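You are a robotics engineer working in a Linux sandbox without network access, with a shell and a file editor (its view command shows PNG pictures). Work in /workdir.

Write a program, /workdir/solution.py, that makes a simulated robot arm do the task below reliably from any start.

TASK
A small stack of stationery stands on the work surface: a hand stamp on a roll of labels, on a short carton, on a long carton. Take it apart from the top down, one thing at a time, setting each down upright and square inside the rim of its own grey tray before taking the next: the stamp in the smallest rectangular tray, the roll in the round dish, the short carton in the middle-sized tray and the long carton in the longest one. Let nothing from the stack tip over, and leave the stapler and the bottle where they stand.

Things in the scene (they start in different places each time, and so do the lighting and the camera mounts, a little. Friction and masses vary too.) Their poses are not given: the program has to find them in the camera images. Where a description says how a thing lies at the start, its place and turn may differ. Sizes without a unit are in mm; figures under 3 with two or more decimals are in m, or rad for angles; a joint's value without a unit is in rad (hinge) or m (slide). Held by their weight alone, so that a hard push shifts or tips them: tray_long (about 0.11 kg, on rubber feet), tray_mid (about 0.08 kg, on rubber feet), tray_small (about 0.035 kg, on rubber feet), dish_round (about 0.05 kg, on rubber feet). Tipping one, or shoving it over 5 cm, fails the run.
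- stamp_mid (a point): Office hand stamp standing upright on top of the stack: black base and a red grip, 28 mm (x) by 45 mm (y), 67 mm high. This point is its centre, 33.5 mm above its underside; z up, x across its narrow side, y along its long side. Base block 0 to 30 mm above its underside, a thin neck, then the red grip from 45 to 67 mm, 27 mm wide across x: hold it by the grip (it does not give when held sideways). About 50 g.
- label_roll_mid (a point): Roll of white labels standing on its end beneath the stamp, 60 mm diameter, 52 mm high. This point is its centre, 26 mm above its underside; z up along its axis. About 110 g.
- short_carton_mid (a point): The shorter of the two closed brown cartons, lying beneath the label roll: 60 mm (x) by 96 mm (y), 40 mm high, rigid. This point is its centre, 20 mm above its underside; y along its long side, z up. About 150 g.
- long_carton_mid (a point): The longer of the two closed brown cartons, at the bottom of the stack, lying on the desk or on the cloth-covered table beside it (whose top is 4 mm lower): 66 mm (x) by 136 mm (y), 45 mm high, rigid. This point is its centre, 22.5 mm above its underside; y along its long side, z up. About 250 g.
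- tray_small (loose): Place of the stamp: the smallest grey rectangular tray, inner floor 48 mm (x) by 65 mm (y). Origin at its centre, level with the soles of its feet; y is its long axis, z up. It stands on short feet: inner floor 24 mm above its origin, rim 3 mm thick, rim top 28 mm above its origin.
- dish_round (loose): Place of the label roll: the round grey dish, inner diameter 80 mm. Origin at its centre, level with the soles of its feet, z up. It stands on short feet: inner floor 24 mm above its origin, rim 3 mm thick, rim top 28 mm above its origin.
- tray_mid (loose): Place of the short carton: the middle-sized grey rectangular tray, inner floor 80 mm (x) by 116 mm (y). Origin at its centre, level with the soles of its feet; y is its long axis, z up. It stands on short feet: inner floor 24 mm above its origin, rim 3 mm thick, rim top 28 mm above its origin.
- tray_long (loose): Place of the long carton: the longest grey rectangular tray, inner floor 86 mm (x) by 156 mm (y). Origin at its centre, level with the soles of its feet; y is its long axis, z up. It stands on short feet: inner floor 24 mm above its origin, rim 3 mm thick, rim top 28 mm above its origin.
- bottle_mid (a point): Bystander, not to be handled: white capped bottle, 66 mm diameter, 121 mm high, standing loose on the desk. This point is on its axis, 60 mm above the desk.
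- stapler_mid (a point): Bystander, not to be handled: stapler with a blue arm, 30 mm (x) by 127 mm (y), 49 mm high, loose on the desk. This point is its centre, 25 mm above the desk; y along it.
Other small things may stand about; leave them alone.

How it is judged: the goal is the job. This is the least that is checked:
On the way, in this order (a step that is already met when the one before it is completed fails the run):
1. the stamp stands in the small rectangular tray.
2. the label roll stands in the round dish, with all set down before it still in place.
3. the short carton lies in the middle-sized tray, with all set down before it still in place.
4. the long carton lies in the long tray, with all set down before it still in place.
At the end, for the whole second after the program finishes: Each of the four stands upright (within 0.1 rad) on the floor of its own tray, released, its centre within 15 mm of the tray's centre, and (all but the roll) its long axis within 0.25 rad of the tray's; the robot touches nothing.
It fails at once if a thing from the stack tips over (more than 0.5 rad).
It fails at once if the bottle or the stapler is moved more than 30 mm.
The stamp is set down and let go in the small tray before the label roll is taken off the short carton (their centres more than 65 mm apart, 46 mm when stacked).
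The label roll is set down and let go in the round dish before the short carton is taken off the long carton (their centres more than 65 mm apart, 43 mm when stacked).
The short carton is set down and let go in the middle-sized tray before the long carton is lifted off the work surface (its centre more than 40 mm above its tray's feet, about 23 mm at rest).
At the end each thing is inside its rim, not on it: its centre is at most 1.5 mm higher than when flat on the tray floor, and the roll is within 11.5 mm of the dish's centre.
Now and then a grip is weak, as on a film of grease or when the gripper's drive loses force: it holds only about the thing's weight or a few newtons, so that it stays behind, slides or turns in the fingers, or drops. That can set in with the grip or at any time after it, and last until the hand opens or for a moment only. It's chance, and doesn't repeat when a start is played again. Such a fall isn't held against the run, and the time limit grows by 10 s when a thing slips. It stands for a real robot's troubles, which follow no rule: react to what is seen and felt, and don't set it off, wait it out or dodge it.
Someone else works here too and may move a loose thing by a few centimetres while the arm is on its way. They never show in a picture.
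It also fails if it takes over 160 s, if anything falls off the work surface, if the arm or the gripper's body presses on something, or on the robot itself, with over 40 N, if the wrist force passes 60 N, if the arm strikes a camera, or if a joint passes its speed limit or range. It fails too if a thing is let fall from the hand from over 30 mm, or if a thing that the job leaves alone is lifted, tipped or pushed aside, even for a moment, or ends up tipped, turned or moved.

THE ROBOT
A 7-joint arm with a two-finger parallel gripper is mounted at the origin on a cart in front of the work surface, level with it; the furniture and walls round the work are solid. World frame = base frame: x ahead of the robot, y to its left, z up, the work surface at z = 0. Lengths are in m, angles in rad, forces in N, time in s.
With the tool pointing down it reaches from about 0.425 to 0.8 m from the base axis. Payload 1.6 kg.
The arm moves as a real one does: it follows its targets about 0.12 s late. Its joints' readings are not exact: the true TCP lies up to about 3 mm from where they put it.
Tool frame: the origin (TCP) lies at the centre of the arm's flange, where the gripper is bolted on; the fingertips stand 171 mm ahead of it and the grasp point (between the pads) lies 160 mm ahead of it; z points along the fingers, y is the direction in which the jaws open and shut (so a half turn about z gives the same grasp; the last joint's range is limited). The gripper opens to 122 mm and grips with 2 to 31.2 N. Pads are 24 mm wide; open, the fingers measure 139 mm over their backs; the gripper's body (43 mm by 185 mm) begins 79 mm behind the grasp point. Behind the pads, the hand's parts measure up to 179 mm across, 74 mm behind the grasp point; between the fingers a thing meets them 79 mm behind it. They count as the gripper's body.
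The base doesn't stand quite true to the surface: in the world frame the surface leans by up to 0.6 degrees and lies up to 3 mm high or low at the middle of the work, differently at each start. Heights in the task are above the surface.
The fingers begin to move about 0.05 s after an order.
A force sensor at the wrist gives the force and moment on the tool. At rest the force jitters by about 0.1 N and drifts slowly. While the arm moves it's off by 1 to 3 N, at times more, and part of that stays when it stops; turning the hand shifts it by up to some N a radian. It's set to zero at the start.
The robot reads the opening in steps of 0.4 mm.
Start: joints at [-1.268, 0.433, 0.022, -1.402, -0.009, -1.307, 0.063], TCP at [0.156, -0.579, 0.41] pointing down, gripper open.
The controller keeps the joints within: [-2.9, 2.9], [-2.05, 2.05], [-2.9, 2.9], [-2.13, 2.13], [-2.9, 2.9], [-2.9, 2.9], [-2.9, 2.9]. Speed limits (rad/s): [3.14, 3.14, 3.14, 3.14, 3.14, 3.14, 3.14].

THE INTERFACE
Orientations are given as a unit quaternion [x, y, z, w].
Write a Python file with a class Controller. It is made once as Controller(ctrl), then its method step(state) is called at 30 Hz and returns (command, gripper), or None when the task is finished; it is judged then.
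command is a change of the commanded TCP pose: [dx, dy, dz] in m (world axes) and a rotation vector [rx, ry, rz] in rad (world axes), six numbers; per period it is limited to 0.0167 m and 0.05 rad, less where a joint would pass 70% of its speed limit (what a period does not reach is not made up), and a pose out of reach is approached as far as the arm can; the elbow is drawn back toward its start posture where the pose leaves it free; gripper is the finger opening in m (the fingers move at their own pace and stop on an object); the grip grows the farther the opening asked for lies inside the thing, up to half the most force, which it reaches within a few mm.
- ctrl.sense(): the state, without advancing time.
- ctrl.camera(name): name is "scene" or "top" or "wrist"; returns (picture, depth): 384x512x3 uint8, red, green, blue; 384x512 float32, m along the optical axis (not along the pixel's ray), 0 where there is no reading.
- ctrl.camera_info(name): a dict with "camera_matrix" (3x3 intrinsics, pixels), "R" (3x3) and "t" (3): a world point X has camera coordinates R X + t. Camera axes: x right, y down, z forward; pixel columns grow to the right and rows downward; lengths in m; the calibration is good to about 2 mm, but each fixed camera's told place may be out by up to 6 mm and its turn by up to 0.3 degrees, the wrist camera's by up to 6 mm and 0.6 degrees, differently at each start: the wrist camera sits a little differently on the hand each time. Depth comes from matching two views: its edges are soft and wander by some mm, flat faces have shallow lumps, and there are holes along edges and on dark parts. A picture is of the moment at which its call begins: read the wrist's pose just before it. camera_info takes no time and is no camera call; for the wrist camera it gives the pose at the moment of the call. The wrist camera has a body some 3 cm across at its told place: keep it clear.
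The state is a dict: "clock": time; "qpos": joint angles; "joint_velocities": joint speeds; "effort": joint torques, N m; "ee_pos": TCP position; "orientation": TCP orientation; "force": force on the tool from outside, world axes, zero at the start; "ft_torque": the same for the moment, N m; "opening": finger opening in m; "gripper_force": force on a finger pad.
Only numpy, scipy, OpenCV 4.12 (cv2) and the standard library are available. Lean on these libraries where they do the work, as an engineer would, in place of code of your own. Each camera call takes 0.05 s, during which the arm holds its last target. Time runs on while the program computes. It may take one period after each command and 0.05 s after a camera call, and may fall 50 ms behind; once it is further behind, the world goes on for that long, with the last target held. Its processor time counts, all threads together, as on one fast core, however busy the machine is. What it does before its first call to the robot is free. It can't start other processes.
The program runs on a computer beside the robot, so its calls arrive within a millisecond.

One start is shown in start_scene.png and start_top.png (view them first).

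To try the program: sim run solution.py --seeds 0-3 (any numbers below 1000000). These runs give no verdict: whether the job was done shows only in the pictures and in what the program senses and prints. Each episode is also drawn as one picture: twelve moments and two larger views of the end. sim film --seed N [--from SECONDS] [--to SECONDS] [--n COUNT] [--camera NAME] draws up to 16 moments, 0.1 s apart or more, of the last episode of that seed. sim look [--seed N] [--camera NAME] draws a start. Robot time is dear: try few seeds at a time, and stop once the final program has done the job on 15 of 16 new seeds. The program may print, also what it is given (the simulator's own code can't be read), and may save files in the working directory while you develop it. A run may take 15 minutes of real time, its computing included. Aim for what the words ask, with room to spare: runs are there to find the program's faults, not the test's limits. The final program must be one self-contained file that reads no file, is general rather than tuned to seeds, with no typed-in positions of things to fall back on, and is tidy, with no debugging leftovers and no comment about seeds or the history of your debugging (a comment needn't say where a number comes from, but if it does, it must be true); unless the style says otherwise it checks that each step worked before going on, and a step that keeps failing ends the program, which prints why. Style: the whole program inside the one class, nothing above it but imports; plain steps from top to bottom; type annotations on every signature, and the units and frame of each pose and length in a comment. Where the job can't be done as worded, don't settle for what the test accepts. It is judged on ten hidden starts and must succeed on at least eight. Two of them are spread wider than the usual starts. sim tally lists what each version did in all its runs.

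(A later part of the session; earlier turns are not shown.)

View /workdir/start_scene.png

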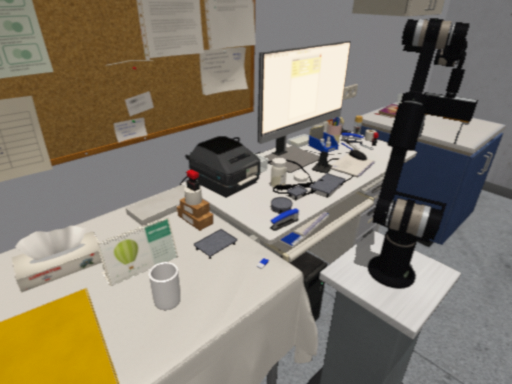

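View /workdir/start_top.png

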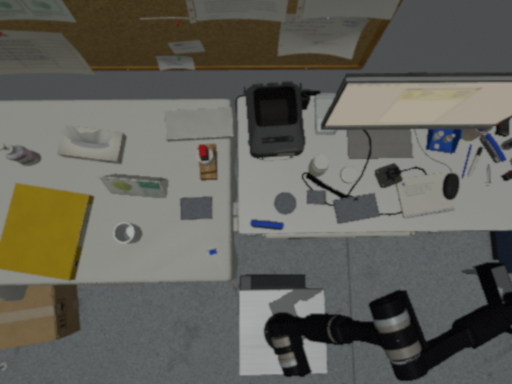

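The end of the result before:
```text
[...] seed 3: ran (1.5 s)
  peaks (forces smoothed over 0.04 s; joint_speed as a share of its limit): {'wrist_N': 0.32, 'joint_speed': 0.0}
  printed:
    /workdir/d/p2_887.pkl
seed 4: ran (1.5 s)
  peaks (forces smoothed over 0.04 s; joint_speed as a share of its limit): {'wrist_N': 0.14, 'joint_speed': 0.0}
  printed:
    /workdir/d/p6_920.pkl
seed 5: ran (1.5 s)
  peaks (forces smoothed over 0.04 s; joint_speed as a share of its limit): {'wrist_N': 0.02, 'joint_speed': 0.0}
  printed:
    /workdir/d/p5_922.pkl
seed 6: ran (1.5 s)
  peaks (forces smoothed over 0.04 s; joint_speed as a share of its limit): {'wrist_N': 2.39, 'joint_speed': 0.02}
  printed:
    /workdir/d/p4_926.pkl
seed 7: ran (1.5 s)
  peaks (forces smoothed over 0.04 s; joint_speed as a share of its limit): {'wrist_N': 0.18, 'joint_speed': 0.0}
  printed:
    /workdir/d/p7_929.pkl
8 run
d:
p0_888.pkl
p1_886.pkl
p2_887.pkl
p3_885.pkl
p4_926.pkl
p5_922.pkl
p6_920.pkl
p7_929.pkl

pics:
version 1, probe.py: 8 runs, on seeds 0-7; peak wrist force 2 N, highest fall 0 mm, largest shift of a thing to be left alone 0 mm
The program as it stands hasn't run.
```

```bash
cd /workdir; cd d; mv p1_886.pkl s0.pkl; mv p3_885.pkl s1.pkl; mv p0_888.pkl s2.pkl; mv p2_887.pkl s3.pkl; mv p6_920.pkl s4.pkl; mv p5_922.pkl s5.pkl; mv p4_926.pkl s6.pkl; mv p7_929.pkl s7.pkl; cd ..
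cat > v.py <<'E'
import pickle,numpy as np,cv2
def cloud(dep,info):
    K,R,t=[np.array(info[k]) for k in('camera_matrix','R','t')]
    v,u=np.mgrid[:384,:512]
    P=np.stack([(u-K[0,2])/K[0,0]*dep,(v-K[1,2])/K[1,1]*dep,dep],-1)
    return (P-t)@R
if __name__=='__main__':
  A=[];B=[]
  for s in range(8):
    d=pickle.load(open(f'd/s{s}.pkl','rb'))
    (im,dep),info=d['top']
    X=cloud(dep,info)
    z=cv2.applyColorMap(np.clip((X[...,2]+.02)/.1*255,0,255).astype('u1'),cv2.COLORMAP_TURBO); z[dep==0]=0
    sl=np.s_[90:260,130:440]
    A.append(np.hstack([cv2.resize(im[sl][...,::-1],None,fx=3,fy=3,interpolation=cv2.INTER_CUBIC),cv2.resize(z[sl],None,fx=3,fy=3,interpolation=0)]))
    (im,dep),info=d['scene']
    B.append(cv2.resize(im[110:310,120:400,::-1],None,fx=2,fy=2,interpolation=cv2.INTER_CUBIC))
  cv2.imwrite('a.png',np.vstack(A[:4]));cv2.imwrite('b.png',np.vstack(A[4:]))
  cv2.imwrite('c.png',np.vstack([np.hstack(B[:3]),np.hstack(B[3:6]),np.hstack(B[5:])]))
  cv2.imwrite('w.png',d['wrist'][0][0][...,::-1])
E
python3 v.py
```

View /workdir/a.png

View /workdir/b.png

View /workdir/c.png

View /workdir/w.png

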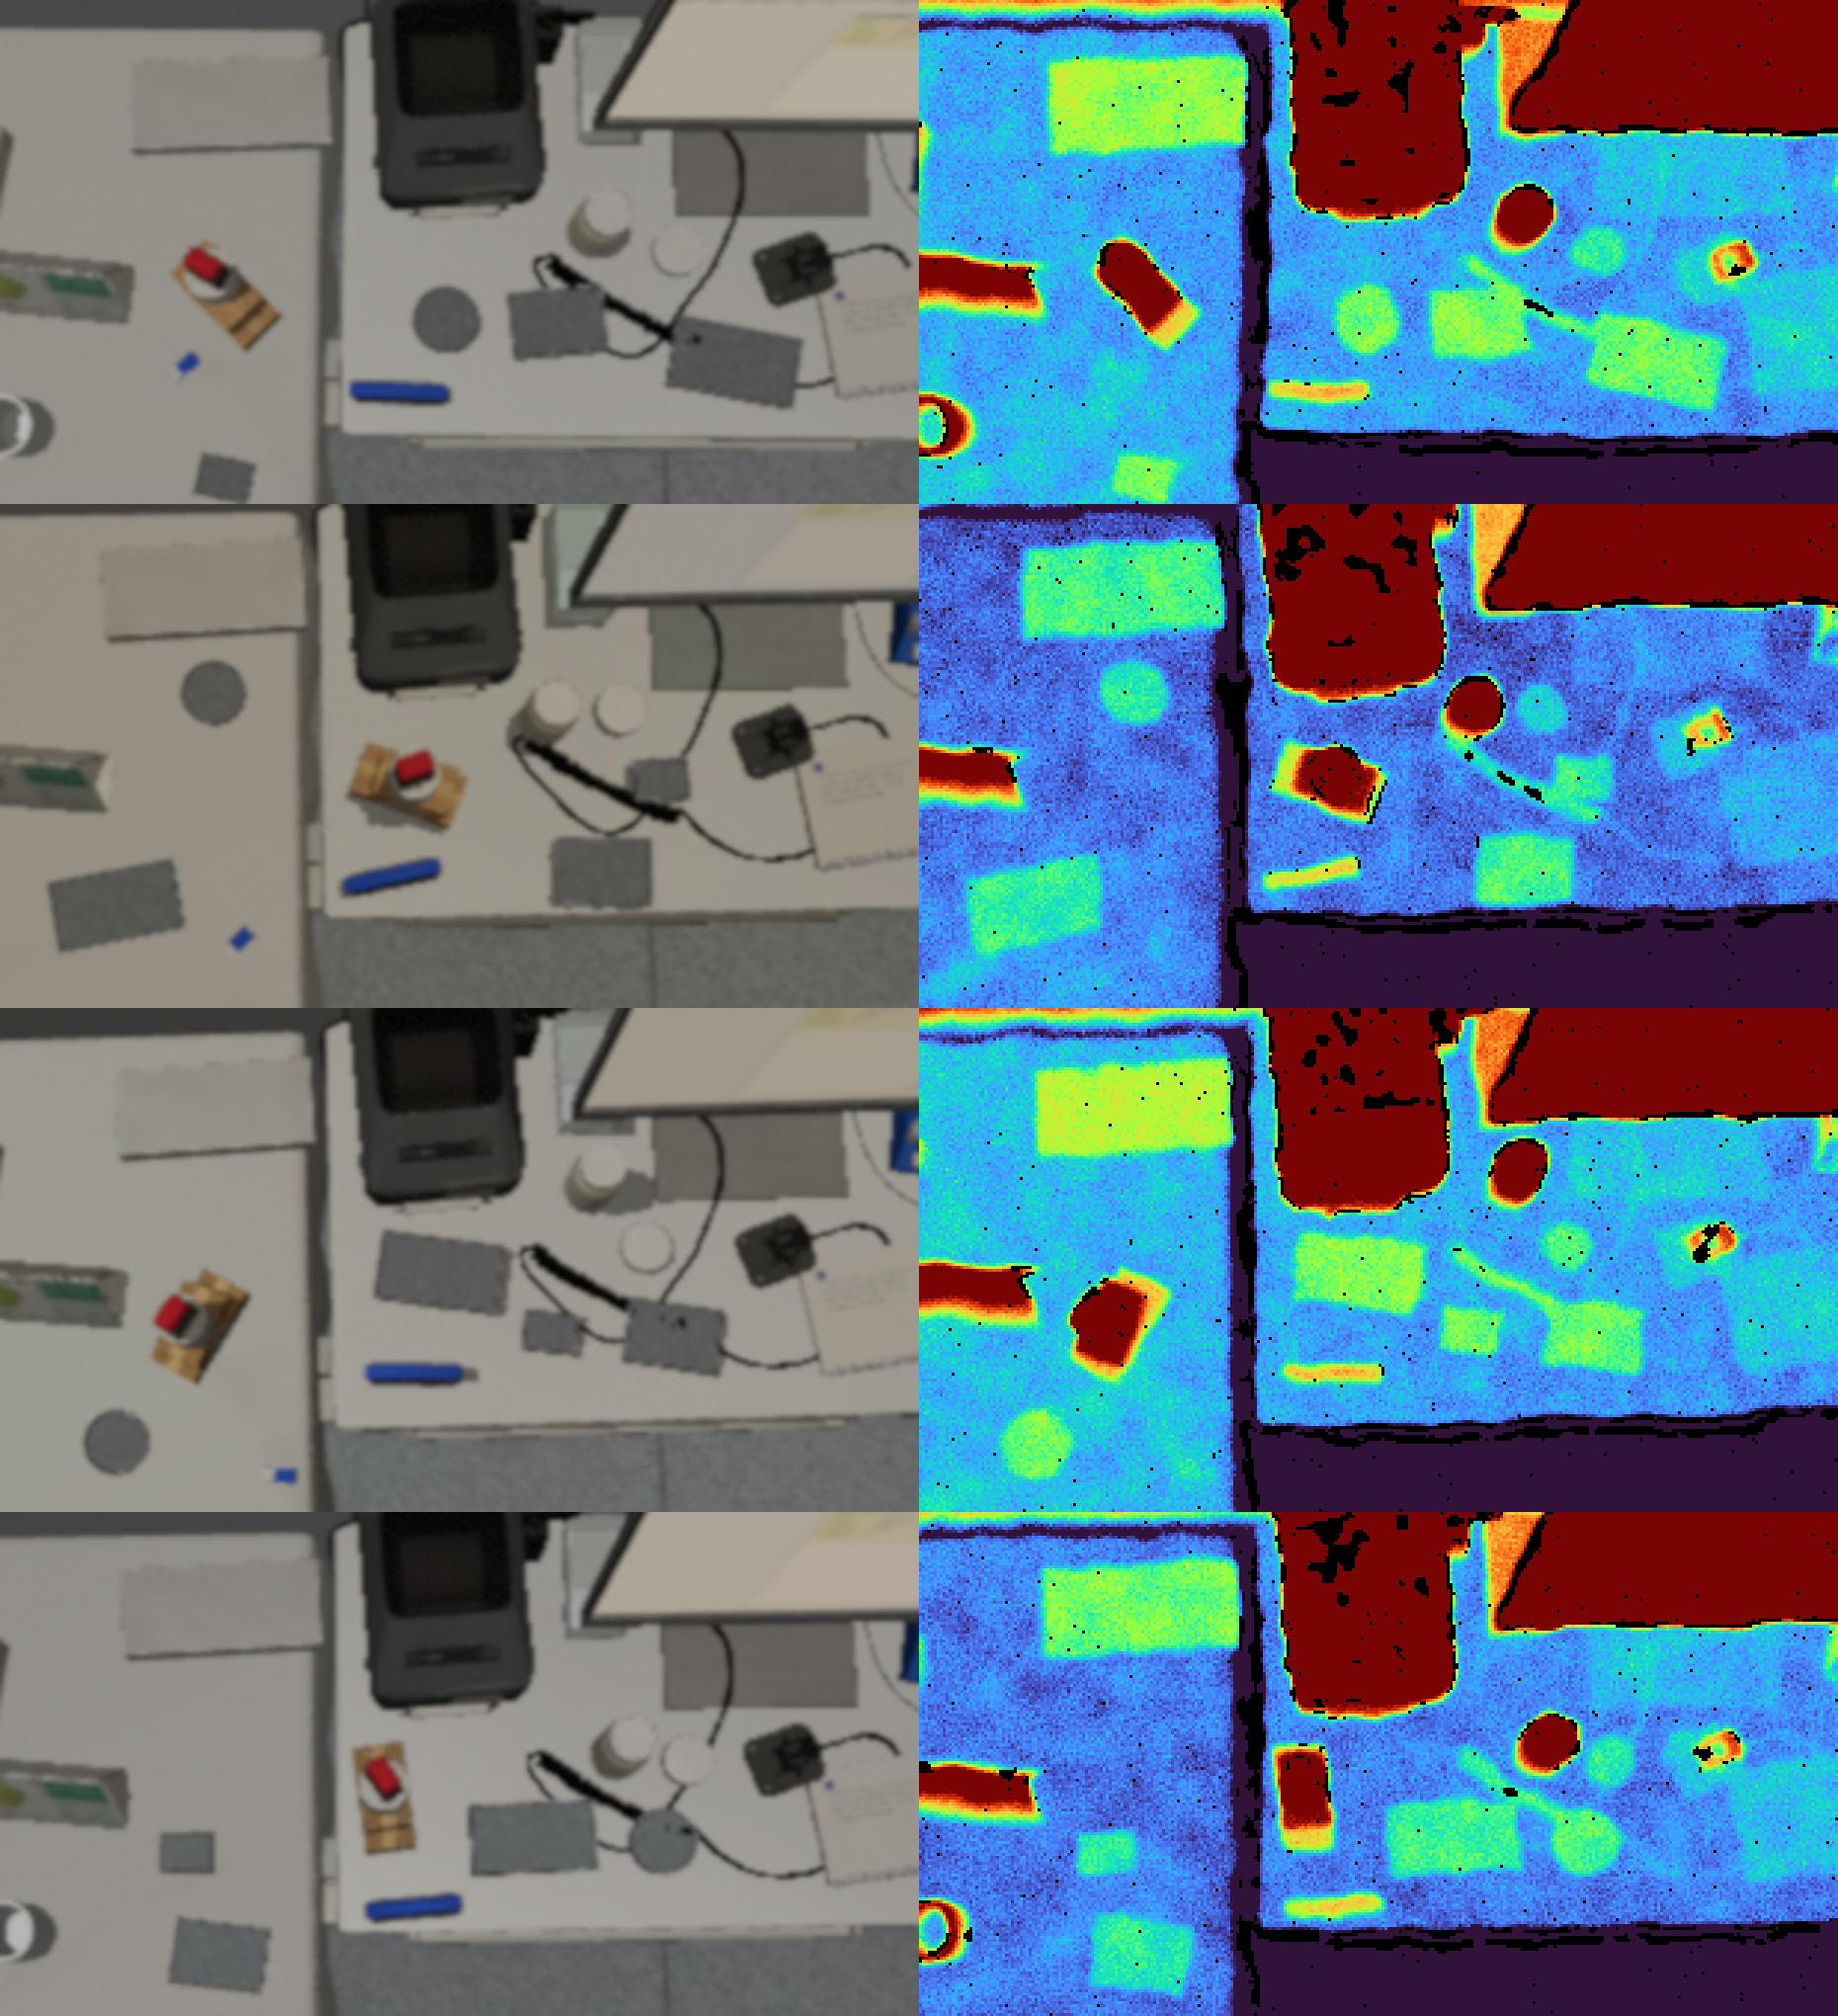

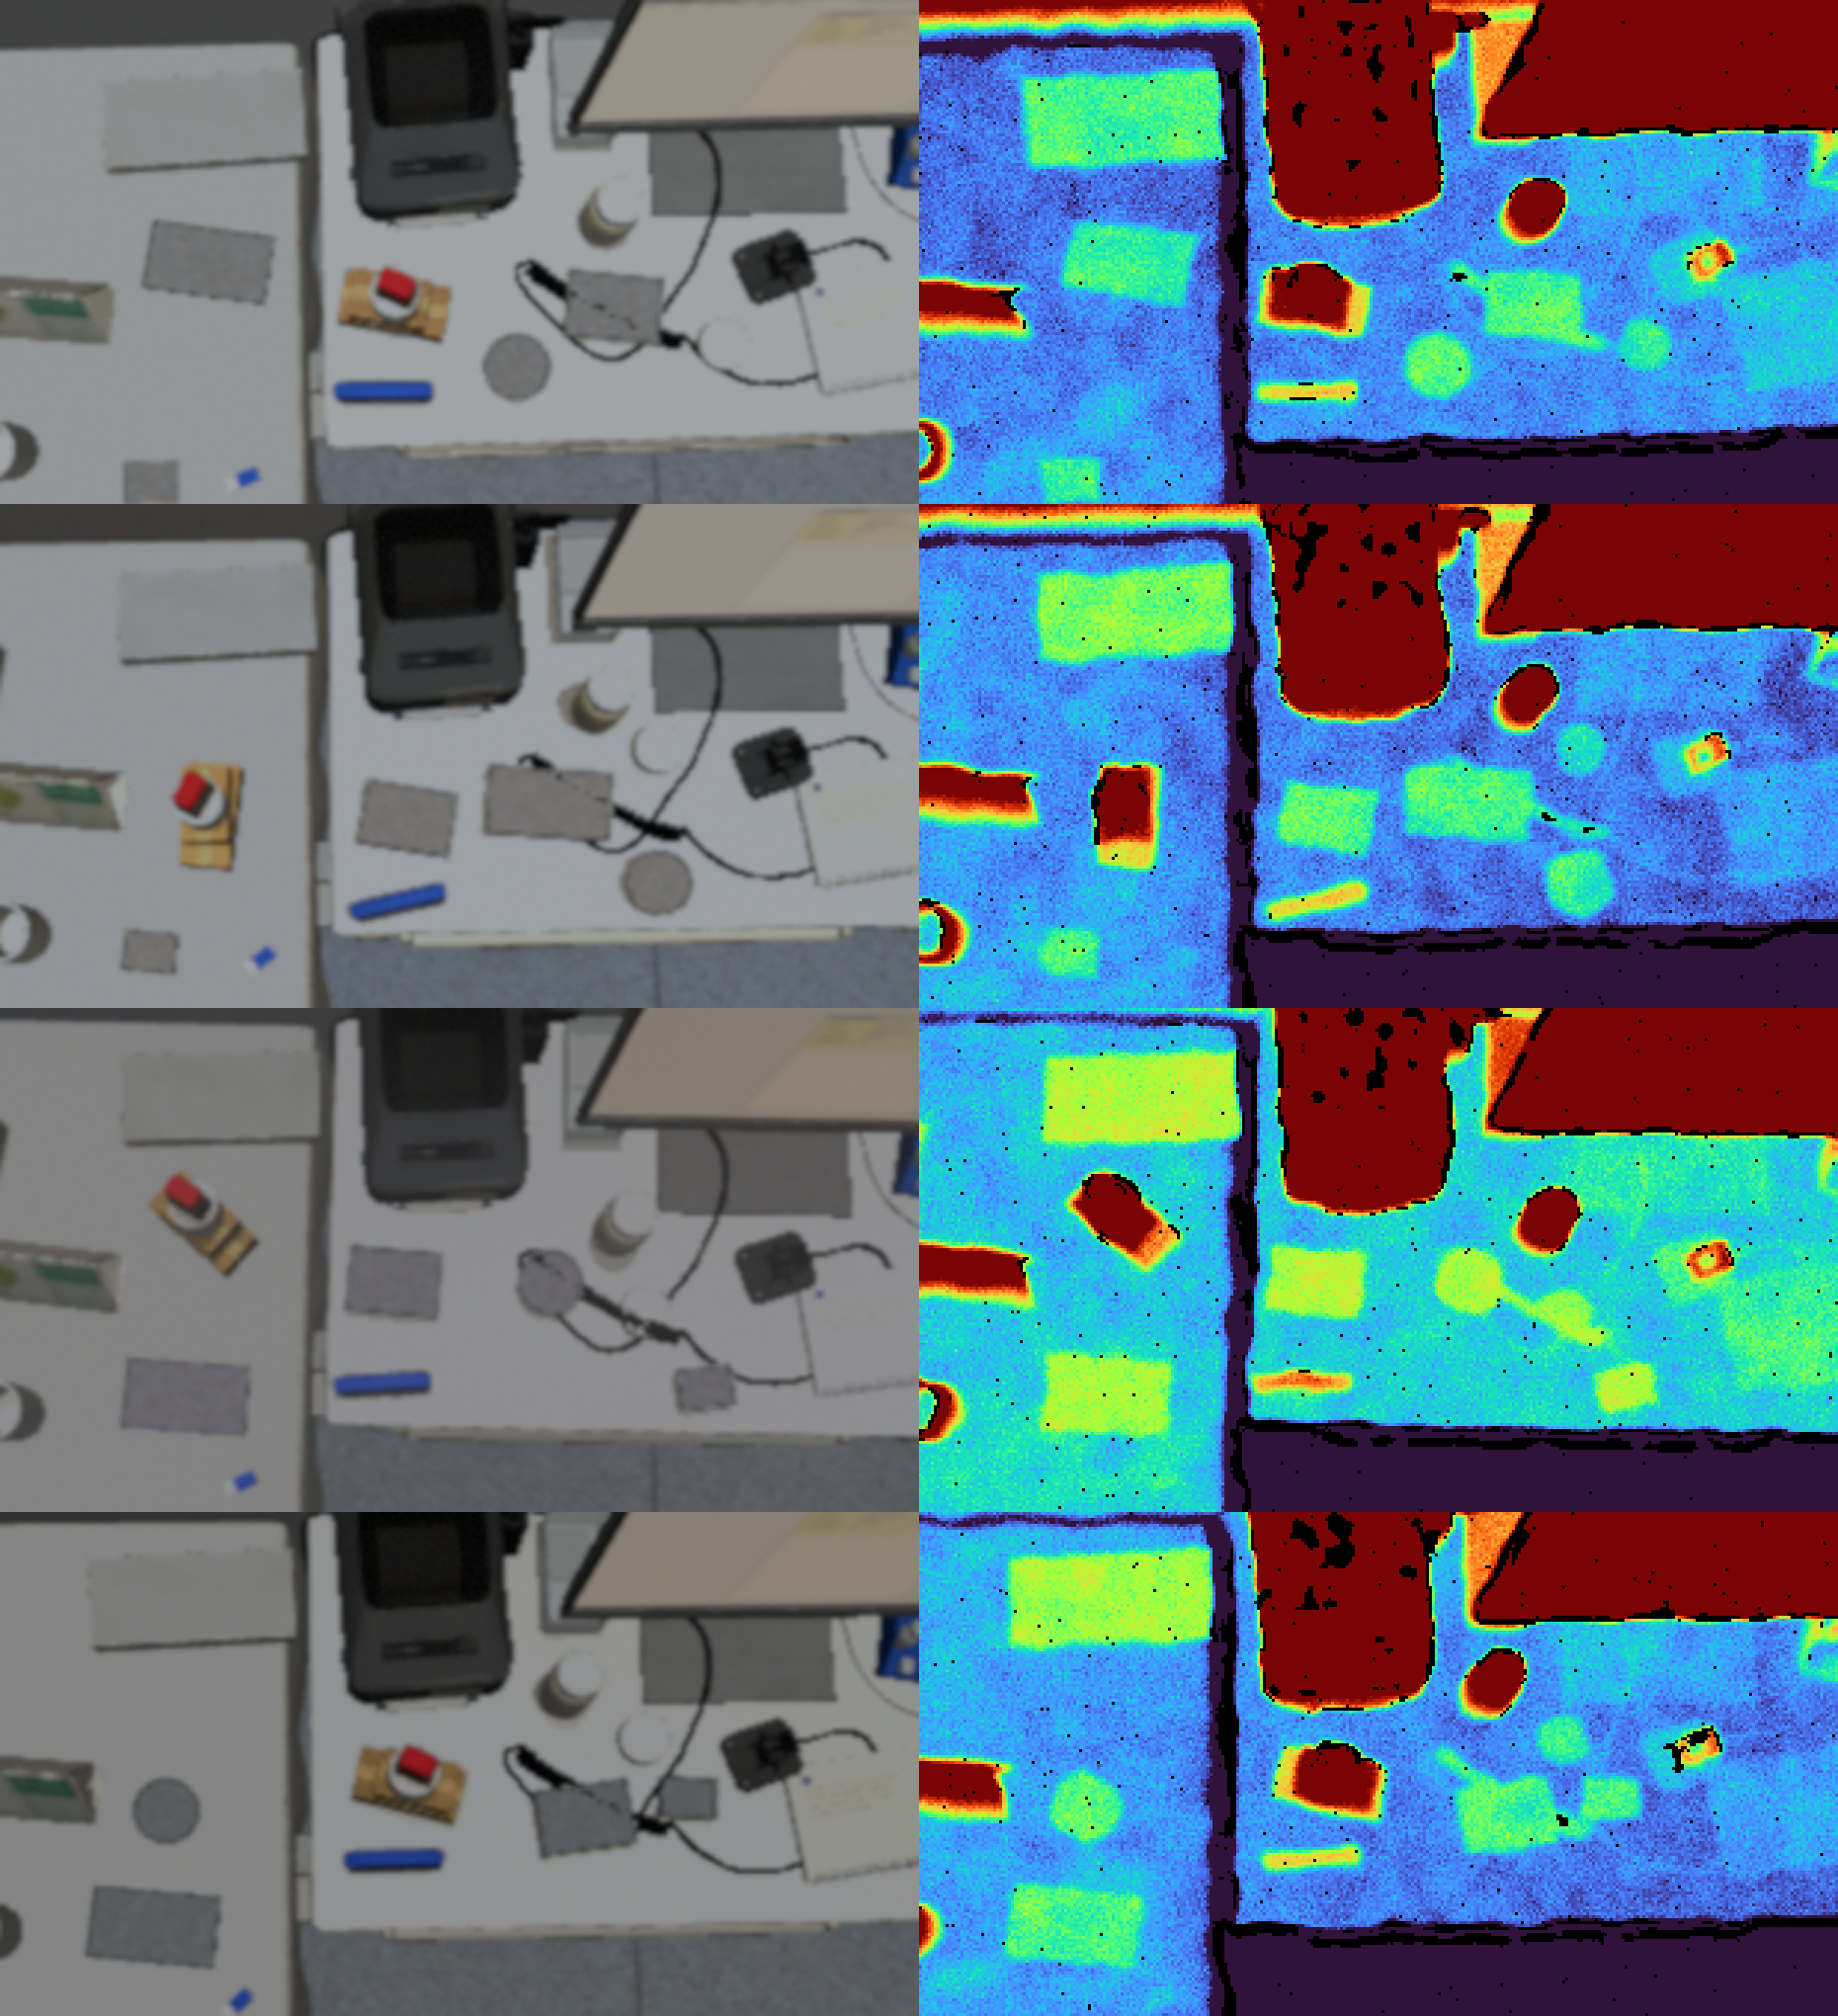

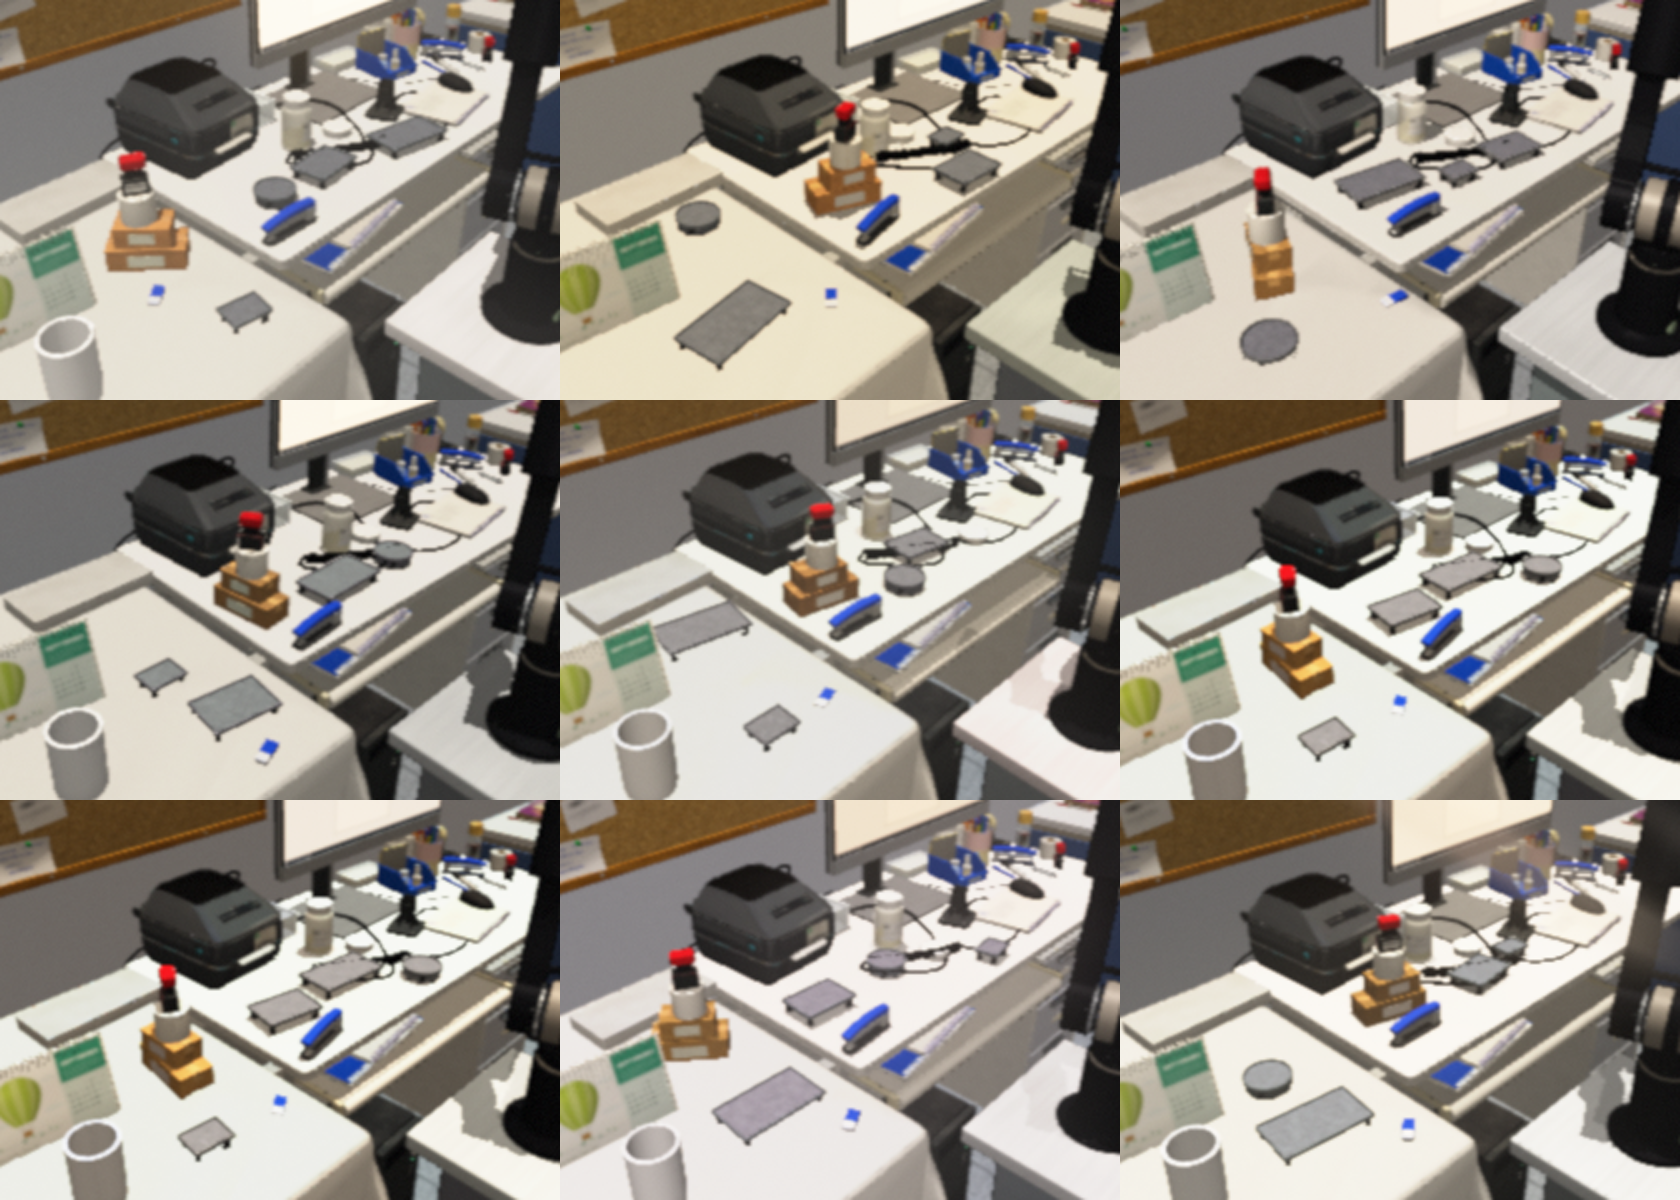

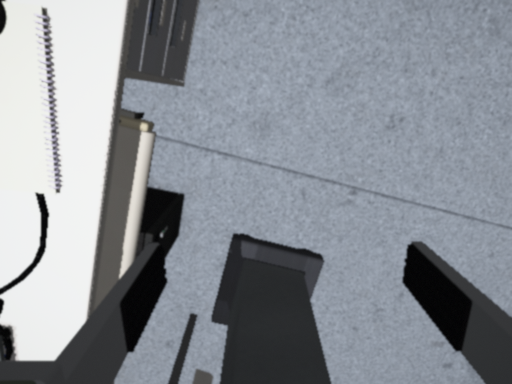

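```bash
cd /workdir; cat > v2.py <<'E'
from v import *
from scipy.spatial.transform import Rotation as Ro
np.set_printoptions(precision=4,suppress=True)
T=[]
for s in range(8):
    d=pickle.load(open(f'd/s{s}.pkl','rb'))
    st=d['state'];i=d['wrist'][1];Rt=Ro.from_quat(st['orientation']).as_matrix()
    print(s,Rt.T@(-i['R'].T@i['t']-st['ee_pos']),Ro.from_matrix(Rt.T@i['R'].T).as_euler('xyz',degrees=True),i['camera_matrix'][0], 'noise',np.median(abs(d['top'][0][1]-d['top2'][0][1]))*1.05)
    if s in(1,4,5,6):
      H=np.zeros((200,300))-.05
      for n in('top','scene'):
        (im,dep),info=d[n];X=cloud(dep,info)[dep>0]
        r=((1.1-X[:,0])/.005).astype(int);c=((.75-X[:,1])/.005).astype(int)
        m=(r>=0)&(r<200)&(c>=0)&(c<300)
        np.maximum.at(H,(r[m],c[m]),X[m,2])
      z=cv2.applyColorMap(np.clip(H/.25*255,0,255).astype('u1'),cv2.COLORMAP_TURBO)
      z=cv2.resize(z,None,fx=3,fy=3,interpolation=0);z[::60]=255;z[:,30::60]=255
      T.append(z)
      if s==1:
        print((H[20:130:4,60:230:6]*1000).astype(int).tolist().__str__().replace('],',']\n').replace(',',''))
cv2.imwrite('a.png',np.vstack([np.hstack(T[:2]),np.hstack(T[2:])]))
(im,dep),info=d['wrist']
z=cv2.applyColorMap(np.clip(dep/.25*255,0,255).astype('u1'),cv2.COLORMAP_TURBO);z[dep==0]=0
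cv2.imwrite('w.png',np.hstack([im[...,::-1],z]))
E
python3 v2.py
```

View /workdir/a.png

View /workdir/w.png

```text
0 [ 0.0832 -0.0157  0.0191] [-17.8076   0.0104  89.9878] [325.093    0.     256.9516] noise 0.0037350652
1 [ 0.0834 -0.0155  0.0189] [-17.7162   0.02    90.0118] [325.093    0.     256.9516] noise 0.0038228093
[[-50 -50 -50 -50 -50 -50 -50 -50 -50 -50 -50 -50 -50 -50 -50 -50 -50 -50 -50 -50 -50 -50 -50 -50 -50 -50 -50 -50 -50]
 [-50 -50 -50 -50 -50 -50 -50 -50 -50 -50 -50 -50 -50 -50 -50 -50 -50 -50 -50 -50 -50 -50 -50 -50 -50 -50 -50 -50 -50]
 [-50 -50 -50 -50 -50 -50 -50 -50 -50 -50 -50 -50 -50 -50 -50 -50 -50 -50 -50 -50 -50 -50 -50 -50 -50 -50 -50 -50 -50]
 [-50 -50 -50 -50 -50 -50 -50 -50 -50 -50 82 -50 -50 -50 -50 -50 -50 -50 -50 -50 -50 -50 -50 -50 -50 -50 562 597 -50]
 [713 712 712 709 711 710 693 510 506 709 708 708 666 645 614 706 685 500 513 586 326 274 333 526 192 521 508 522 523]
 [-13 -19 258 254 267 261 534 603 594 552 562 561 588 564 572 509 573 566 544 556 548 562 568 599 -50 199 -50 41 -7]
 [-9 -7 -7 -12 -14 -10 4 -9 3 -50 -7 134 159 172 160 157 169 141 116 -50 47 367 -50 -50 -50 -50 -5 -50 -50]
 [-9 -50 -4 3 14 -1 1 -50 0 10 -10 142 178 173 181 180 -50 152 85 2 49 48 -50 400 -50 -50 -50 -2 -50]
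 [4 18 20 22 19 19 21 24 27 -50 -11 111 181 183 187 191 184 143 -50 138 50 54 -50 -50 -50 -50 -2 0 46]
 [6 28 21 24 24 27 23 21 20 -50 -12 148 184 184 185 189 186 155 -50 -9 47 -50 -50 38 -50 -50 -50 0 2]
 [16 19 21 20 13 19 20 15 16 -50 -5 142 -50 188 187 187 187 150 -50 -6 48 -50 -50 -50 -50 -50 -50 -50 -50]
 [15 19 22 23 22 20 23 15 20 -50 -5 137 -50 183 187 183 -50 150 -50 -5 56 -50 -50 -50 -50 -50 -50 -50 -50]
 [15 22 28 24 24 20 28 19 19 20 -2 139 182 185 181 181 178 159 33 -12 316 -50 -50 -50 -50 -50 18 -5 -50]
 [13 17 26 22 17 19 19 16 14 -50 -1 133 174 176 180 172 174 155 -50 -9 523 43 523 526 518 0 523 519 525]
 [10 -11 -7 -6 -5 -9 -9 -1 -7 -50 -3 108 169 168 168 164 165 149 -50 -9 533 533 532 530 532 533 531 531 532]
 [-8 -9 -10 -14 1 1 7 -1 -9 -50 -4 102 161 156 162 159 158 150 -50 -11 -6 -11 -8 -4 -3 -5 -1 2 -3]
 [-5 -7 31 0 17 14 6 -6 -10 -30 -4 126 148 151 153 157 152 139 -50 -7 -4 -10 -10 -7 -1 0 -3 5 -1]
 [-4 -4 -3 -4 18 17 14 -9 -16 -50 -1 92 141 132 126 134 133 129 -2 -50 94 -6 2 14 -4 1 -2 -1 0]
 [-3 -15 57 0 18 17 14 -6 -6 -50 -6 -2 110 113 92 92 5 -5 0 96 -50 -50 5 3 1 -1 -50 -3 -2]
 [-3 -7 -1 0 5 15 -2 -5 -5 -50 -8 0 -3 -5 -9 -7 -2 -13 0 117 -50 -3 9 9 -7 -4 -1 -2 -1]
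 [1 -3 -2 1 -3 -6 -14 -7 -5 -32 -4 0 -3 15 -9 -9 -7 -9 41 113 90 -5 9 9 0 -5 0 1 10]
 [11 87 -7 -1 -2 -9 -13 -7 0 -32 -6 -1 18 62 11 -4 -3 -10 14 103 -10 -6 -3 -2 -3 -7 -6 -4 9]
 [0 -6 -7 -4 -2 -2 -5 -3 -3 -50 -7 18 59 78 -50 4 0 -2 -1 11 14 -6 -6 15 3 3 -9 -8 6]
 [114 2 -6 -7 -2 -4 -3 -3 -6 -50 -4 38 76 185 -50 64 1 -5 -2 0 14 16 10 18 18 12 -8 -5 10]
 [59 -6 -4 -6 -5 -5 -4 0 0 -50 -6 27 79 199 158 71 -4 -4 -2 -3 3 13 17 16 15 12 -8 -1 -3]
 [5 -3 -11 -1 -6 -2 -6 2 -4 -50 1 -7 -3 127 81 22 0 -6 -6 -1 0 -1 5 15 13 0 -9 -4 -1]
 [2 -4 -5 -3 -3 -5 -9 -2 -8 -50 -4 -3 -5 -6 17 15 -1 -4 -5 -6 -7 6 -7 0 21 5 -5 -9 -6]
 [-2 0 2 1 2 -5 -3 0 -4 -50 -5 0 -5 -4 12 -6 0 -3 -3 -7 9 14 7 16 13 -7 -3 -4 -8]]
2 [ 0.0834 -0.0156  0.0189] [-17.7188   0.0081  89.9984] [325.093    0.     256.9516] noise 0.0038636771
3 [ 0.0835 -0.0154  0.0189] [-17.7164   0.0284  90.0152] [325.093    0.     256.9516] noise 0.003863114
4 [ 0.0834 -0.0155  0.0189] [-17.7174   0.0156  90.0075] [325.093    0.     256.9516] noise 0.003655645
5 [ 0.0835 -0.0157  0.0189] [-17.7134   0.007   89.9946] [325.093    0.     256.9516] noise 0.0038119196
6 [ 0.0836 -0.0155  0.0173] [-17.5367   0.0378  89.9943] [325.093    0.     256.9516] noise 0.0039020418
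7 [ 0.0834 -0.016   0.019 ] [-17.7533  -0.0093  89.9758] [325.093    0.     256.9516] noise 0.00376617
```

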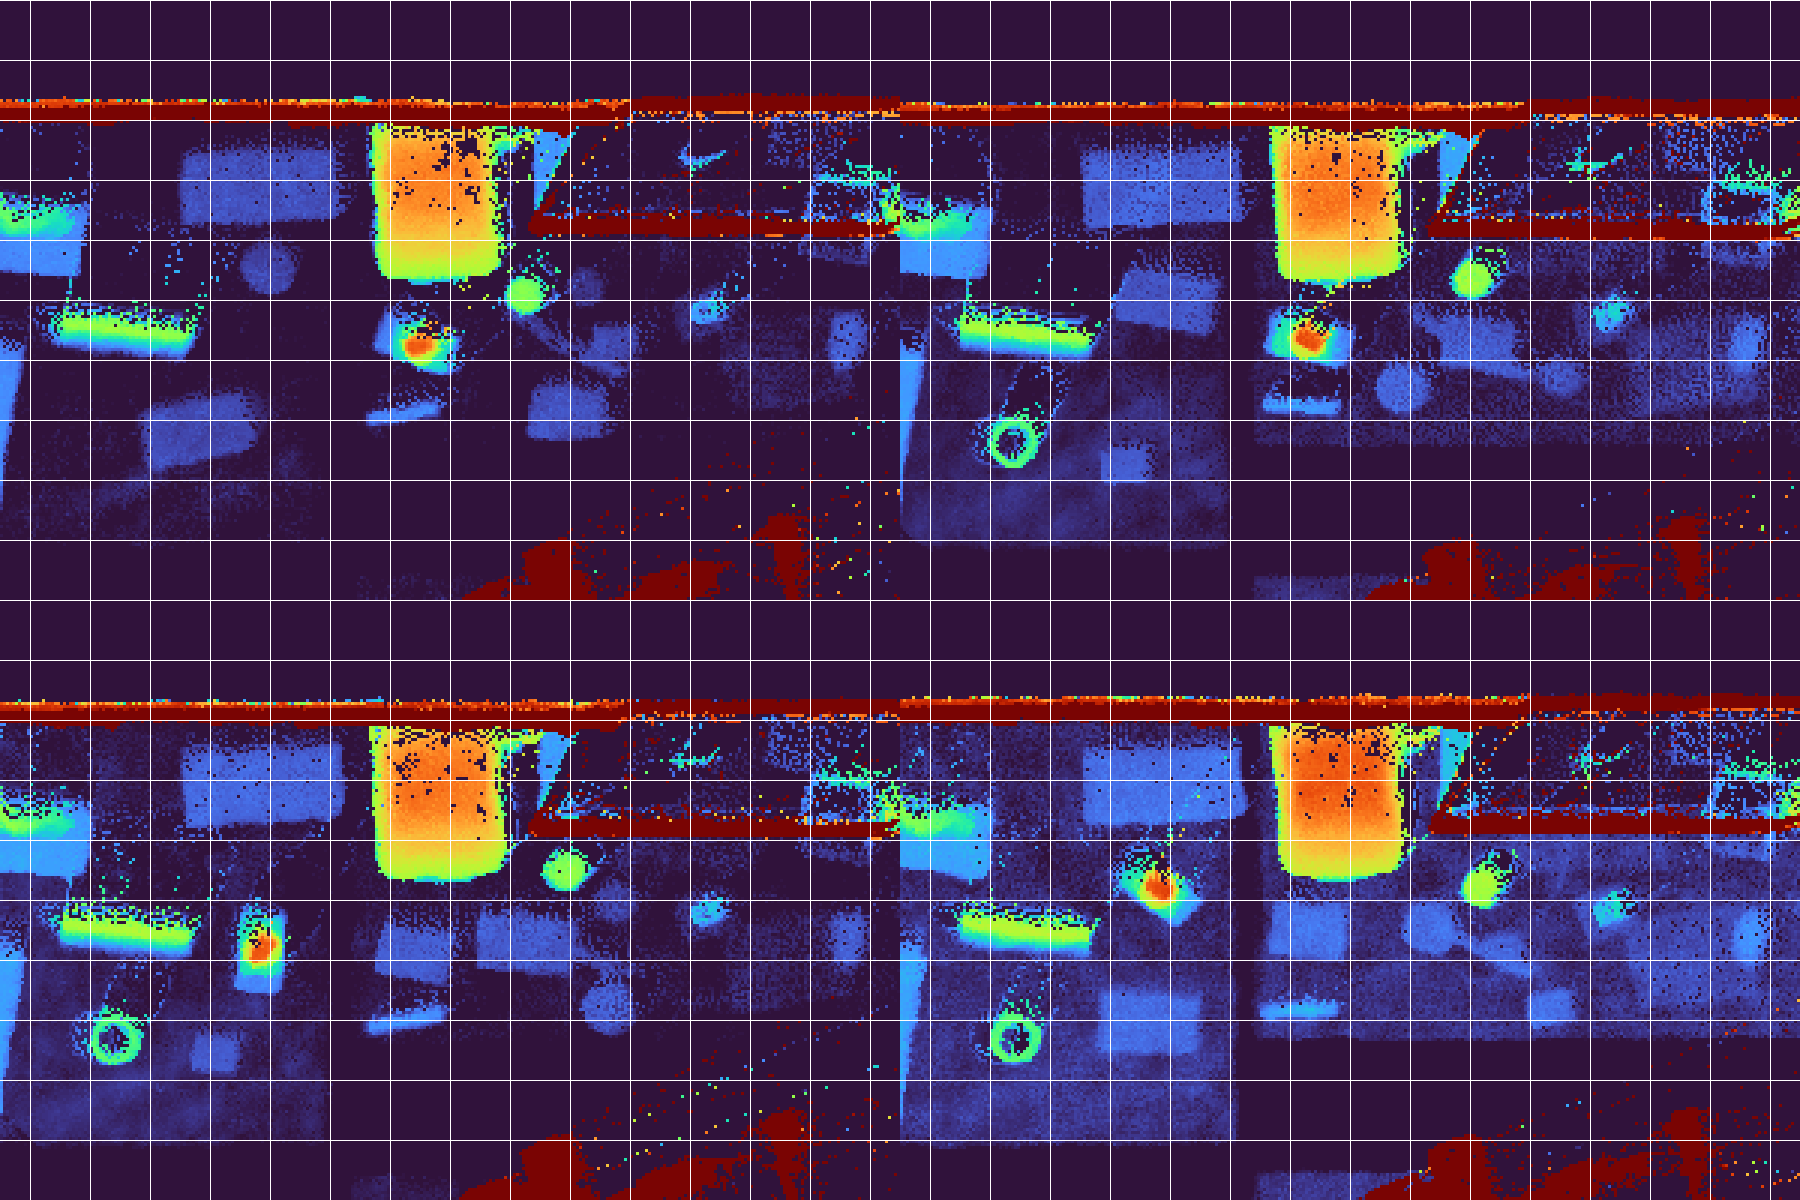

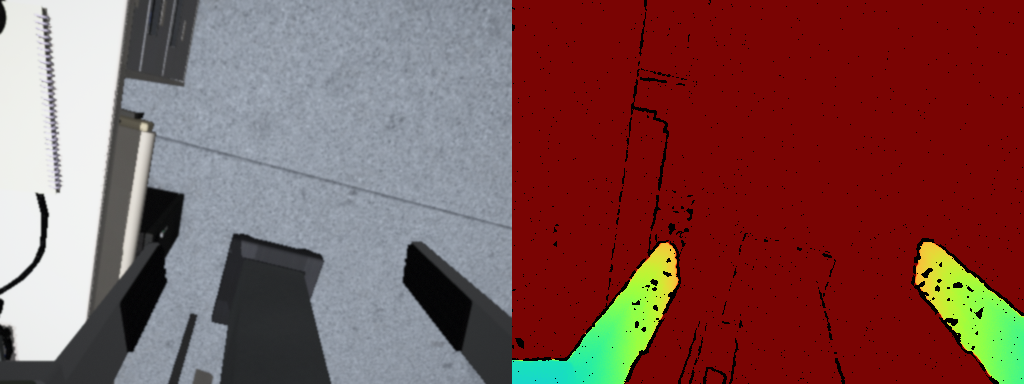

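```bash
cd /workdir; cat > det.py <<'E'
import numpy as np,cv2,pickle,time
def cloud(dep,info):
    K,R,t=[np.array(info[k]) for k in('camera_matrix','R','t')]
    v,u=np.mgrid[:384,:512]
    P=np.stack([(u-K[0,2])/K[0,0]*dep,(v-K[1,2])/K[1,1]*dep,dep],-1)
    return (P-t)@R
SZ=[(.092,.162,0),(.086,.122,0),(.086,.086,1),(.054,.071,0)]
def detect(im,dep,info):
    X=cloud(dep,info); ok=dep>0
    r=np.hypot(X[...,0],X[...,1])
    work=ok&(X[...,0]>.25)&(r<.85)
    m=work&(abs(X[...,2])<.02)
    for tol in(.012,.008,.006):
        A=np.c_[X[m][:,:2],np.ones(m.sum())];p=np.linalg.lstsq(A,X[m][:,2],rcond=None)[0]
        h=X[...,2]-X[...,:2]@p[:2]-p[2]; m=work&(abs(h)<tol)
    g=im.astype('f4').mean(2); tab=np.median(g[m])
    red=work&(im[...,0]>1.8*im[...,1:].max(2).astype('f4'))&(h>.17)&(h<.23)
    stamp=np.median(X[red],0)
    h[~ok]=.02
    f=np.clip(np.minimum((h-.006)/.01,(.045-h)/.01),0,1)*np.clip((.97-g/tab)/.1,0,1)*np.clip((g/tab-.2)/.15,.5,1)
    c=.003;xs=np.arange(.2,.85,c);ys=np.arange(-.7,.7,c)
    G=np.stack(np.meshgrid(xs,ys,indexing='ij'),-1);G=np.dstack([G,G@p[:2]+p[2]+.026])
    q=(G@info['R'].T+info['t'])@info['camera_matrix'].T;uv=(q[...,:2]/q[...,2:]).astype('f4')
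    F=cv2.remap(f.astype('f4'),uv,None,1);O=cv2.remap(im,uv,None,1);out=[];F0=F.copy();taken=np.zeros(F.shape,bool)
    k=np.arange(-38,39)*c;a,b=np.meshgrid(k,k,indexing='ij')
    for w,l,rd in SZ:
        best=(-9,)
        for yaw in([0] if rd else np.arange(0,np.pi,np.pi/24)):
            d=np.hypot(a,b)-w/2 if rd else np.maximum(abs(a*np.cos(yaw)+b*np.sin(yaw))-l/2,abs(-a*np.sin(yaw)+b*np.cos(yaw))-w/2)
            I=d<0;E=(d>0)&(d<.012)
            S=cv2.filter2D(F,-1,(I/I.sum()-E/E.sum()).astype('f4'));S[taken]=-1
            i=np.unravel_index(S.argmax(),S.shape)
            if S[i]>best[0]:best=(S[i],xs[i[0]],ys[i[1]],yaw)
        out.append(best)
        _,x,y,yaw=best;a2,b2=G[...,0]-x,G[...,1]-y
        t=(abs(a2*np.cos(yaw)+b2*np.sin(yaw))<l/2)&(abs(-a2*np.sin(yaw)+b2*np.cos(yaw))<w/2);F[t]=0;taken|=t
    return stamp,out,p,F0,O
if __name__=='__main__':
  np.set_printoptions(precision=3,suppress=True);V=[]
  for s in range(8):
    d=pickle.load(open(f'd/s{s}.pkl','rb'));(im,dep),info=d['top']
    t=time.time();st,out,p,F,O=detect(im,dep,info);print(s,st,p,np.array(out).tolist().__len__(),time.time()-t);print(np.array(out))
    V.append(np.hstack([O[...,::-1],np.dstack([F*255]*3).astype('u1')])[::-1,::-1])
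  cv2.imwrite('a.png',np.hstack([np.vstack(V[:4]),np.vstack(V[4:])]))
E
python3 det.py
{ sed '/^if __name__/,$d' det.py; cat <<'E'
from scipy.spatial.transform import Rotation as Ro
import os
class Controller:
    def __init__(s,c):
        s.c=c;s.st=c.sense();s.p=s.st['ee_pos'].copy();s.R=Ro.from_quat(s.st['orientation']);s.g=s.run();s.log=[];s.pics=[];s.grip=.122
    def step(s,st):
        s.st=st;s.log.append((st,s.p.copy(),s.R.as_quat()));return next(s.g,None)
    def move(s,p,yaw):
        R=Ro.from_euler('z',yaw)*Ro.from_euler('x',np.pi);p=np.array(p)
        dp=p-s.p;dr=(R*s.R.inv()).as_rotvec();n=int(30*max(.3,np.linalg.norm(dp)/.2,np.linalg.norm(dr)/.8))+1
        u=np.diff(.5-.5*np.cos(np.linspace(0,np.pi,n+1)))
        for k in u:
            s.p=s.p+dp*k;s.R=Ro.from_rotvec(dr*k)*s.R
            yield np.r_[dp*k,dr*k],s.grip
        for k in range(15): yield np.zeros(6),s.grip
        print(np.round(p,3),round(yaw,2),'err',np.round((s.st['ee_pos']-p)*1e3,1),np.round(s.st['qpos'],2),np.round(s.st['force'],2))
    def pic(s,tag):
        st=s.c.sense();i=s.c.camera_info('wrist');s.pics.append((tag,s.c.camera('wrist'),i,st))
    def run(s):
        im,dep=s.c.camera('top');stamp,out,p,_,_=detect(im,dep,s.c.camera_info('top'))
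        yield from s.move([.42,-.3,.45],-.7)
        for k,o in enumerate(out):
            if o[2]<0:
                yield from s.move([o[1],o[2],.45],-np.pi/2)
                yield from s.move([o[1],o[2],.33],-np.pi/2);s.pic('tray%d'%k)
                yield from s.move([o[1],o[2],.45],-np.pi/2)
        for yaw in(-1.2,0,1.2,1.94):
            yield from s.move([stamp[0],stamp[1],.45],yaw);s.pic('stack')
        s.pic('stack')
        for k,o in enumerate(out):
            if o[2]>=0:
                yield from s.move([o[1],o[2],.45],np.pi/2)
                yield from s.move([o[1],o[2],.33],np.pi/2);s.pic('tray%d'%k)
                yield from s.move([o[1],o[2],.45],np.pi/2)
        n='d/e%d.pkl'%int(stamp[1]*1000);print(n)
        pickle.dump((s.pics,s.log,out,stamp),open('/workdir/'+n,'wb'))
E
} > explore.py
```

View /workdir/a.png

```text
0 [0.548 0.307 0.198] [-0.003  0.002  0.004] 4 0.7042992115020752
[[ 0.842  0.458 -0.34   1.309]
 [ 0.791  0.506 -0.118  1.571]
 [ 0.853  0.512  0.023  0.   ]
 [ 0.851  0.311  0.305  1.309]]
1 [0.519 0.051 0.194] [-0.01 -0.    0.  ] 4 0.7303957939147949
[[ 0.819  0.377  0.428  1.702]
 [ 0.834  0.413 -0.19   1.571]
 [ 0.853  0.65   0.302  0.   ]
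 [ 0.704  0.527 -0.271  1.571]]
2 [0.493 0.331 0.2  ] [0.003 0.005 0.002] 4 0.6458113193511963
[[ 0.836  0.563  0.017  1.44 ]
 [ 0.815  0.47  -0.28   1.44 ]
 [ 0.841  0.353  0.437  0.   ]
 [ 0.845  0.482 -0.121  1.44 ]]
3 [0.529 0.091 0.196] [ 0.004 -0.005 -0.005] 4 0.6305680274963379
[[ 0.833  0.479 -0.1    1.571]
 [ 0.871  0.332  0.302  1.44 ]
 [ 0.81   0.473 -0.268  0.   ]
 [ 0.852  0.464  0.347  1.571]]
4 [0.529 0.07  0.197] [-0.009 -0.004  0.003] 4 0.5912086963653564
[[ 0.868  0.596  0.305  1.44 ]
 [ 0.827  0.521 -0.211  1.44 ]
 [ 0.878  0.449 -0.085  0.   ]
 [ 0.854  0.32   0.377  1.571]]
5 [0.518 0.308 0.193] [-0.003  0.005 -0.001] 4 0.6206121444702148
[[ 0.815  0.524 -0.127  1.44 ]
 [ 0.876  0.506  0.059  1.44 ]
 [ 0.845  0.416 -0.262  0.   ]
 [ 0.847  0.341  0.392  1.571]]
6 [0.615 0.314 0.204] [-0.008 -0.003  0.013] 4 0.6385319232940674
[[ 0.897  0.392  0.332  1.571]
 [ 0.873  0.545  0.071  1.44 ]
 [ 0.807  0.551 -0.13   0.   ]
 [ 0.833  0.419 -0.331  1.833]]
7 [0.54  0.03  0.198] [ 0.008  0.006 -0.005] 4 0.7298576831817627
[[ 0.879  0.371  0.356  1.44 ]
 [ 0.786  0.503 -0.193  1.702]
 [ 0.865  0.518  0.341  0.   ]
 [ 0.811  0.524 -0.325  1.571]]
```

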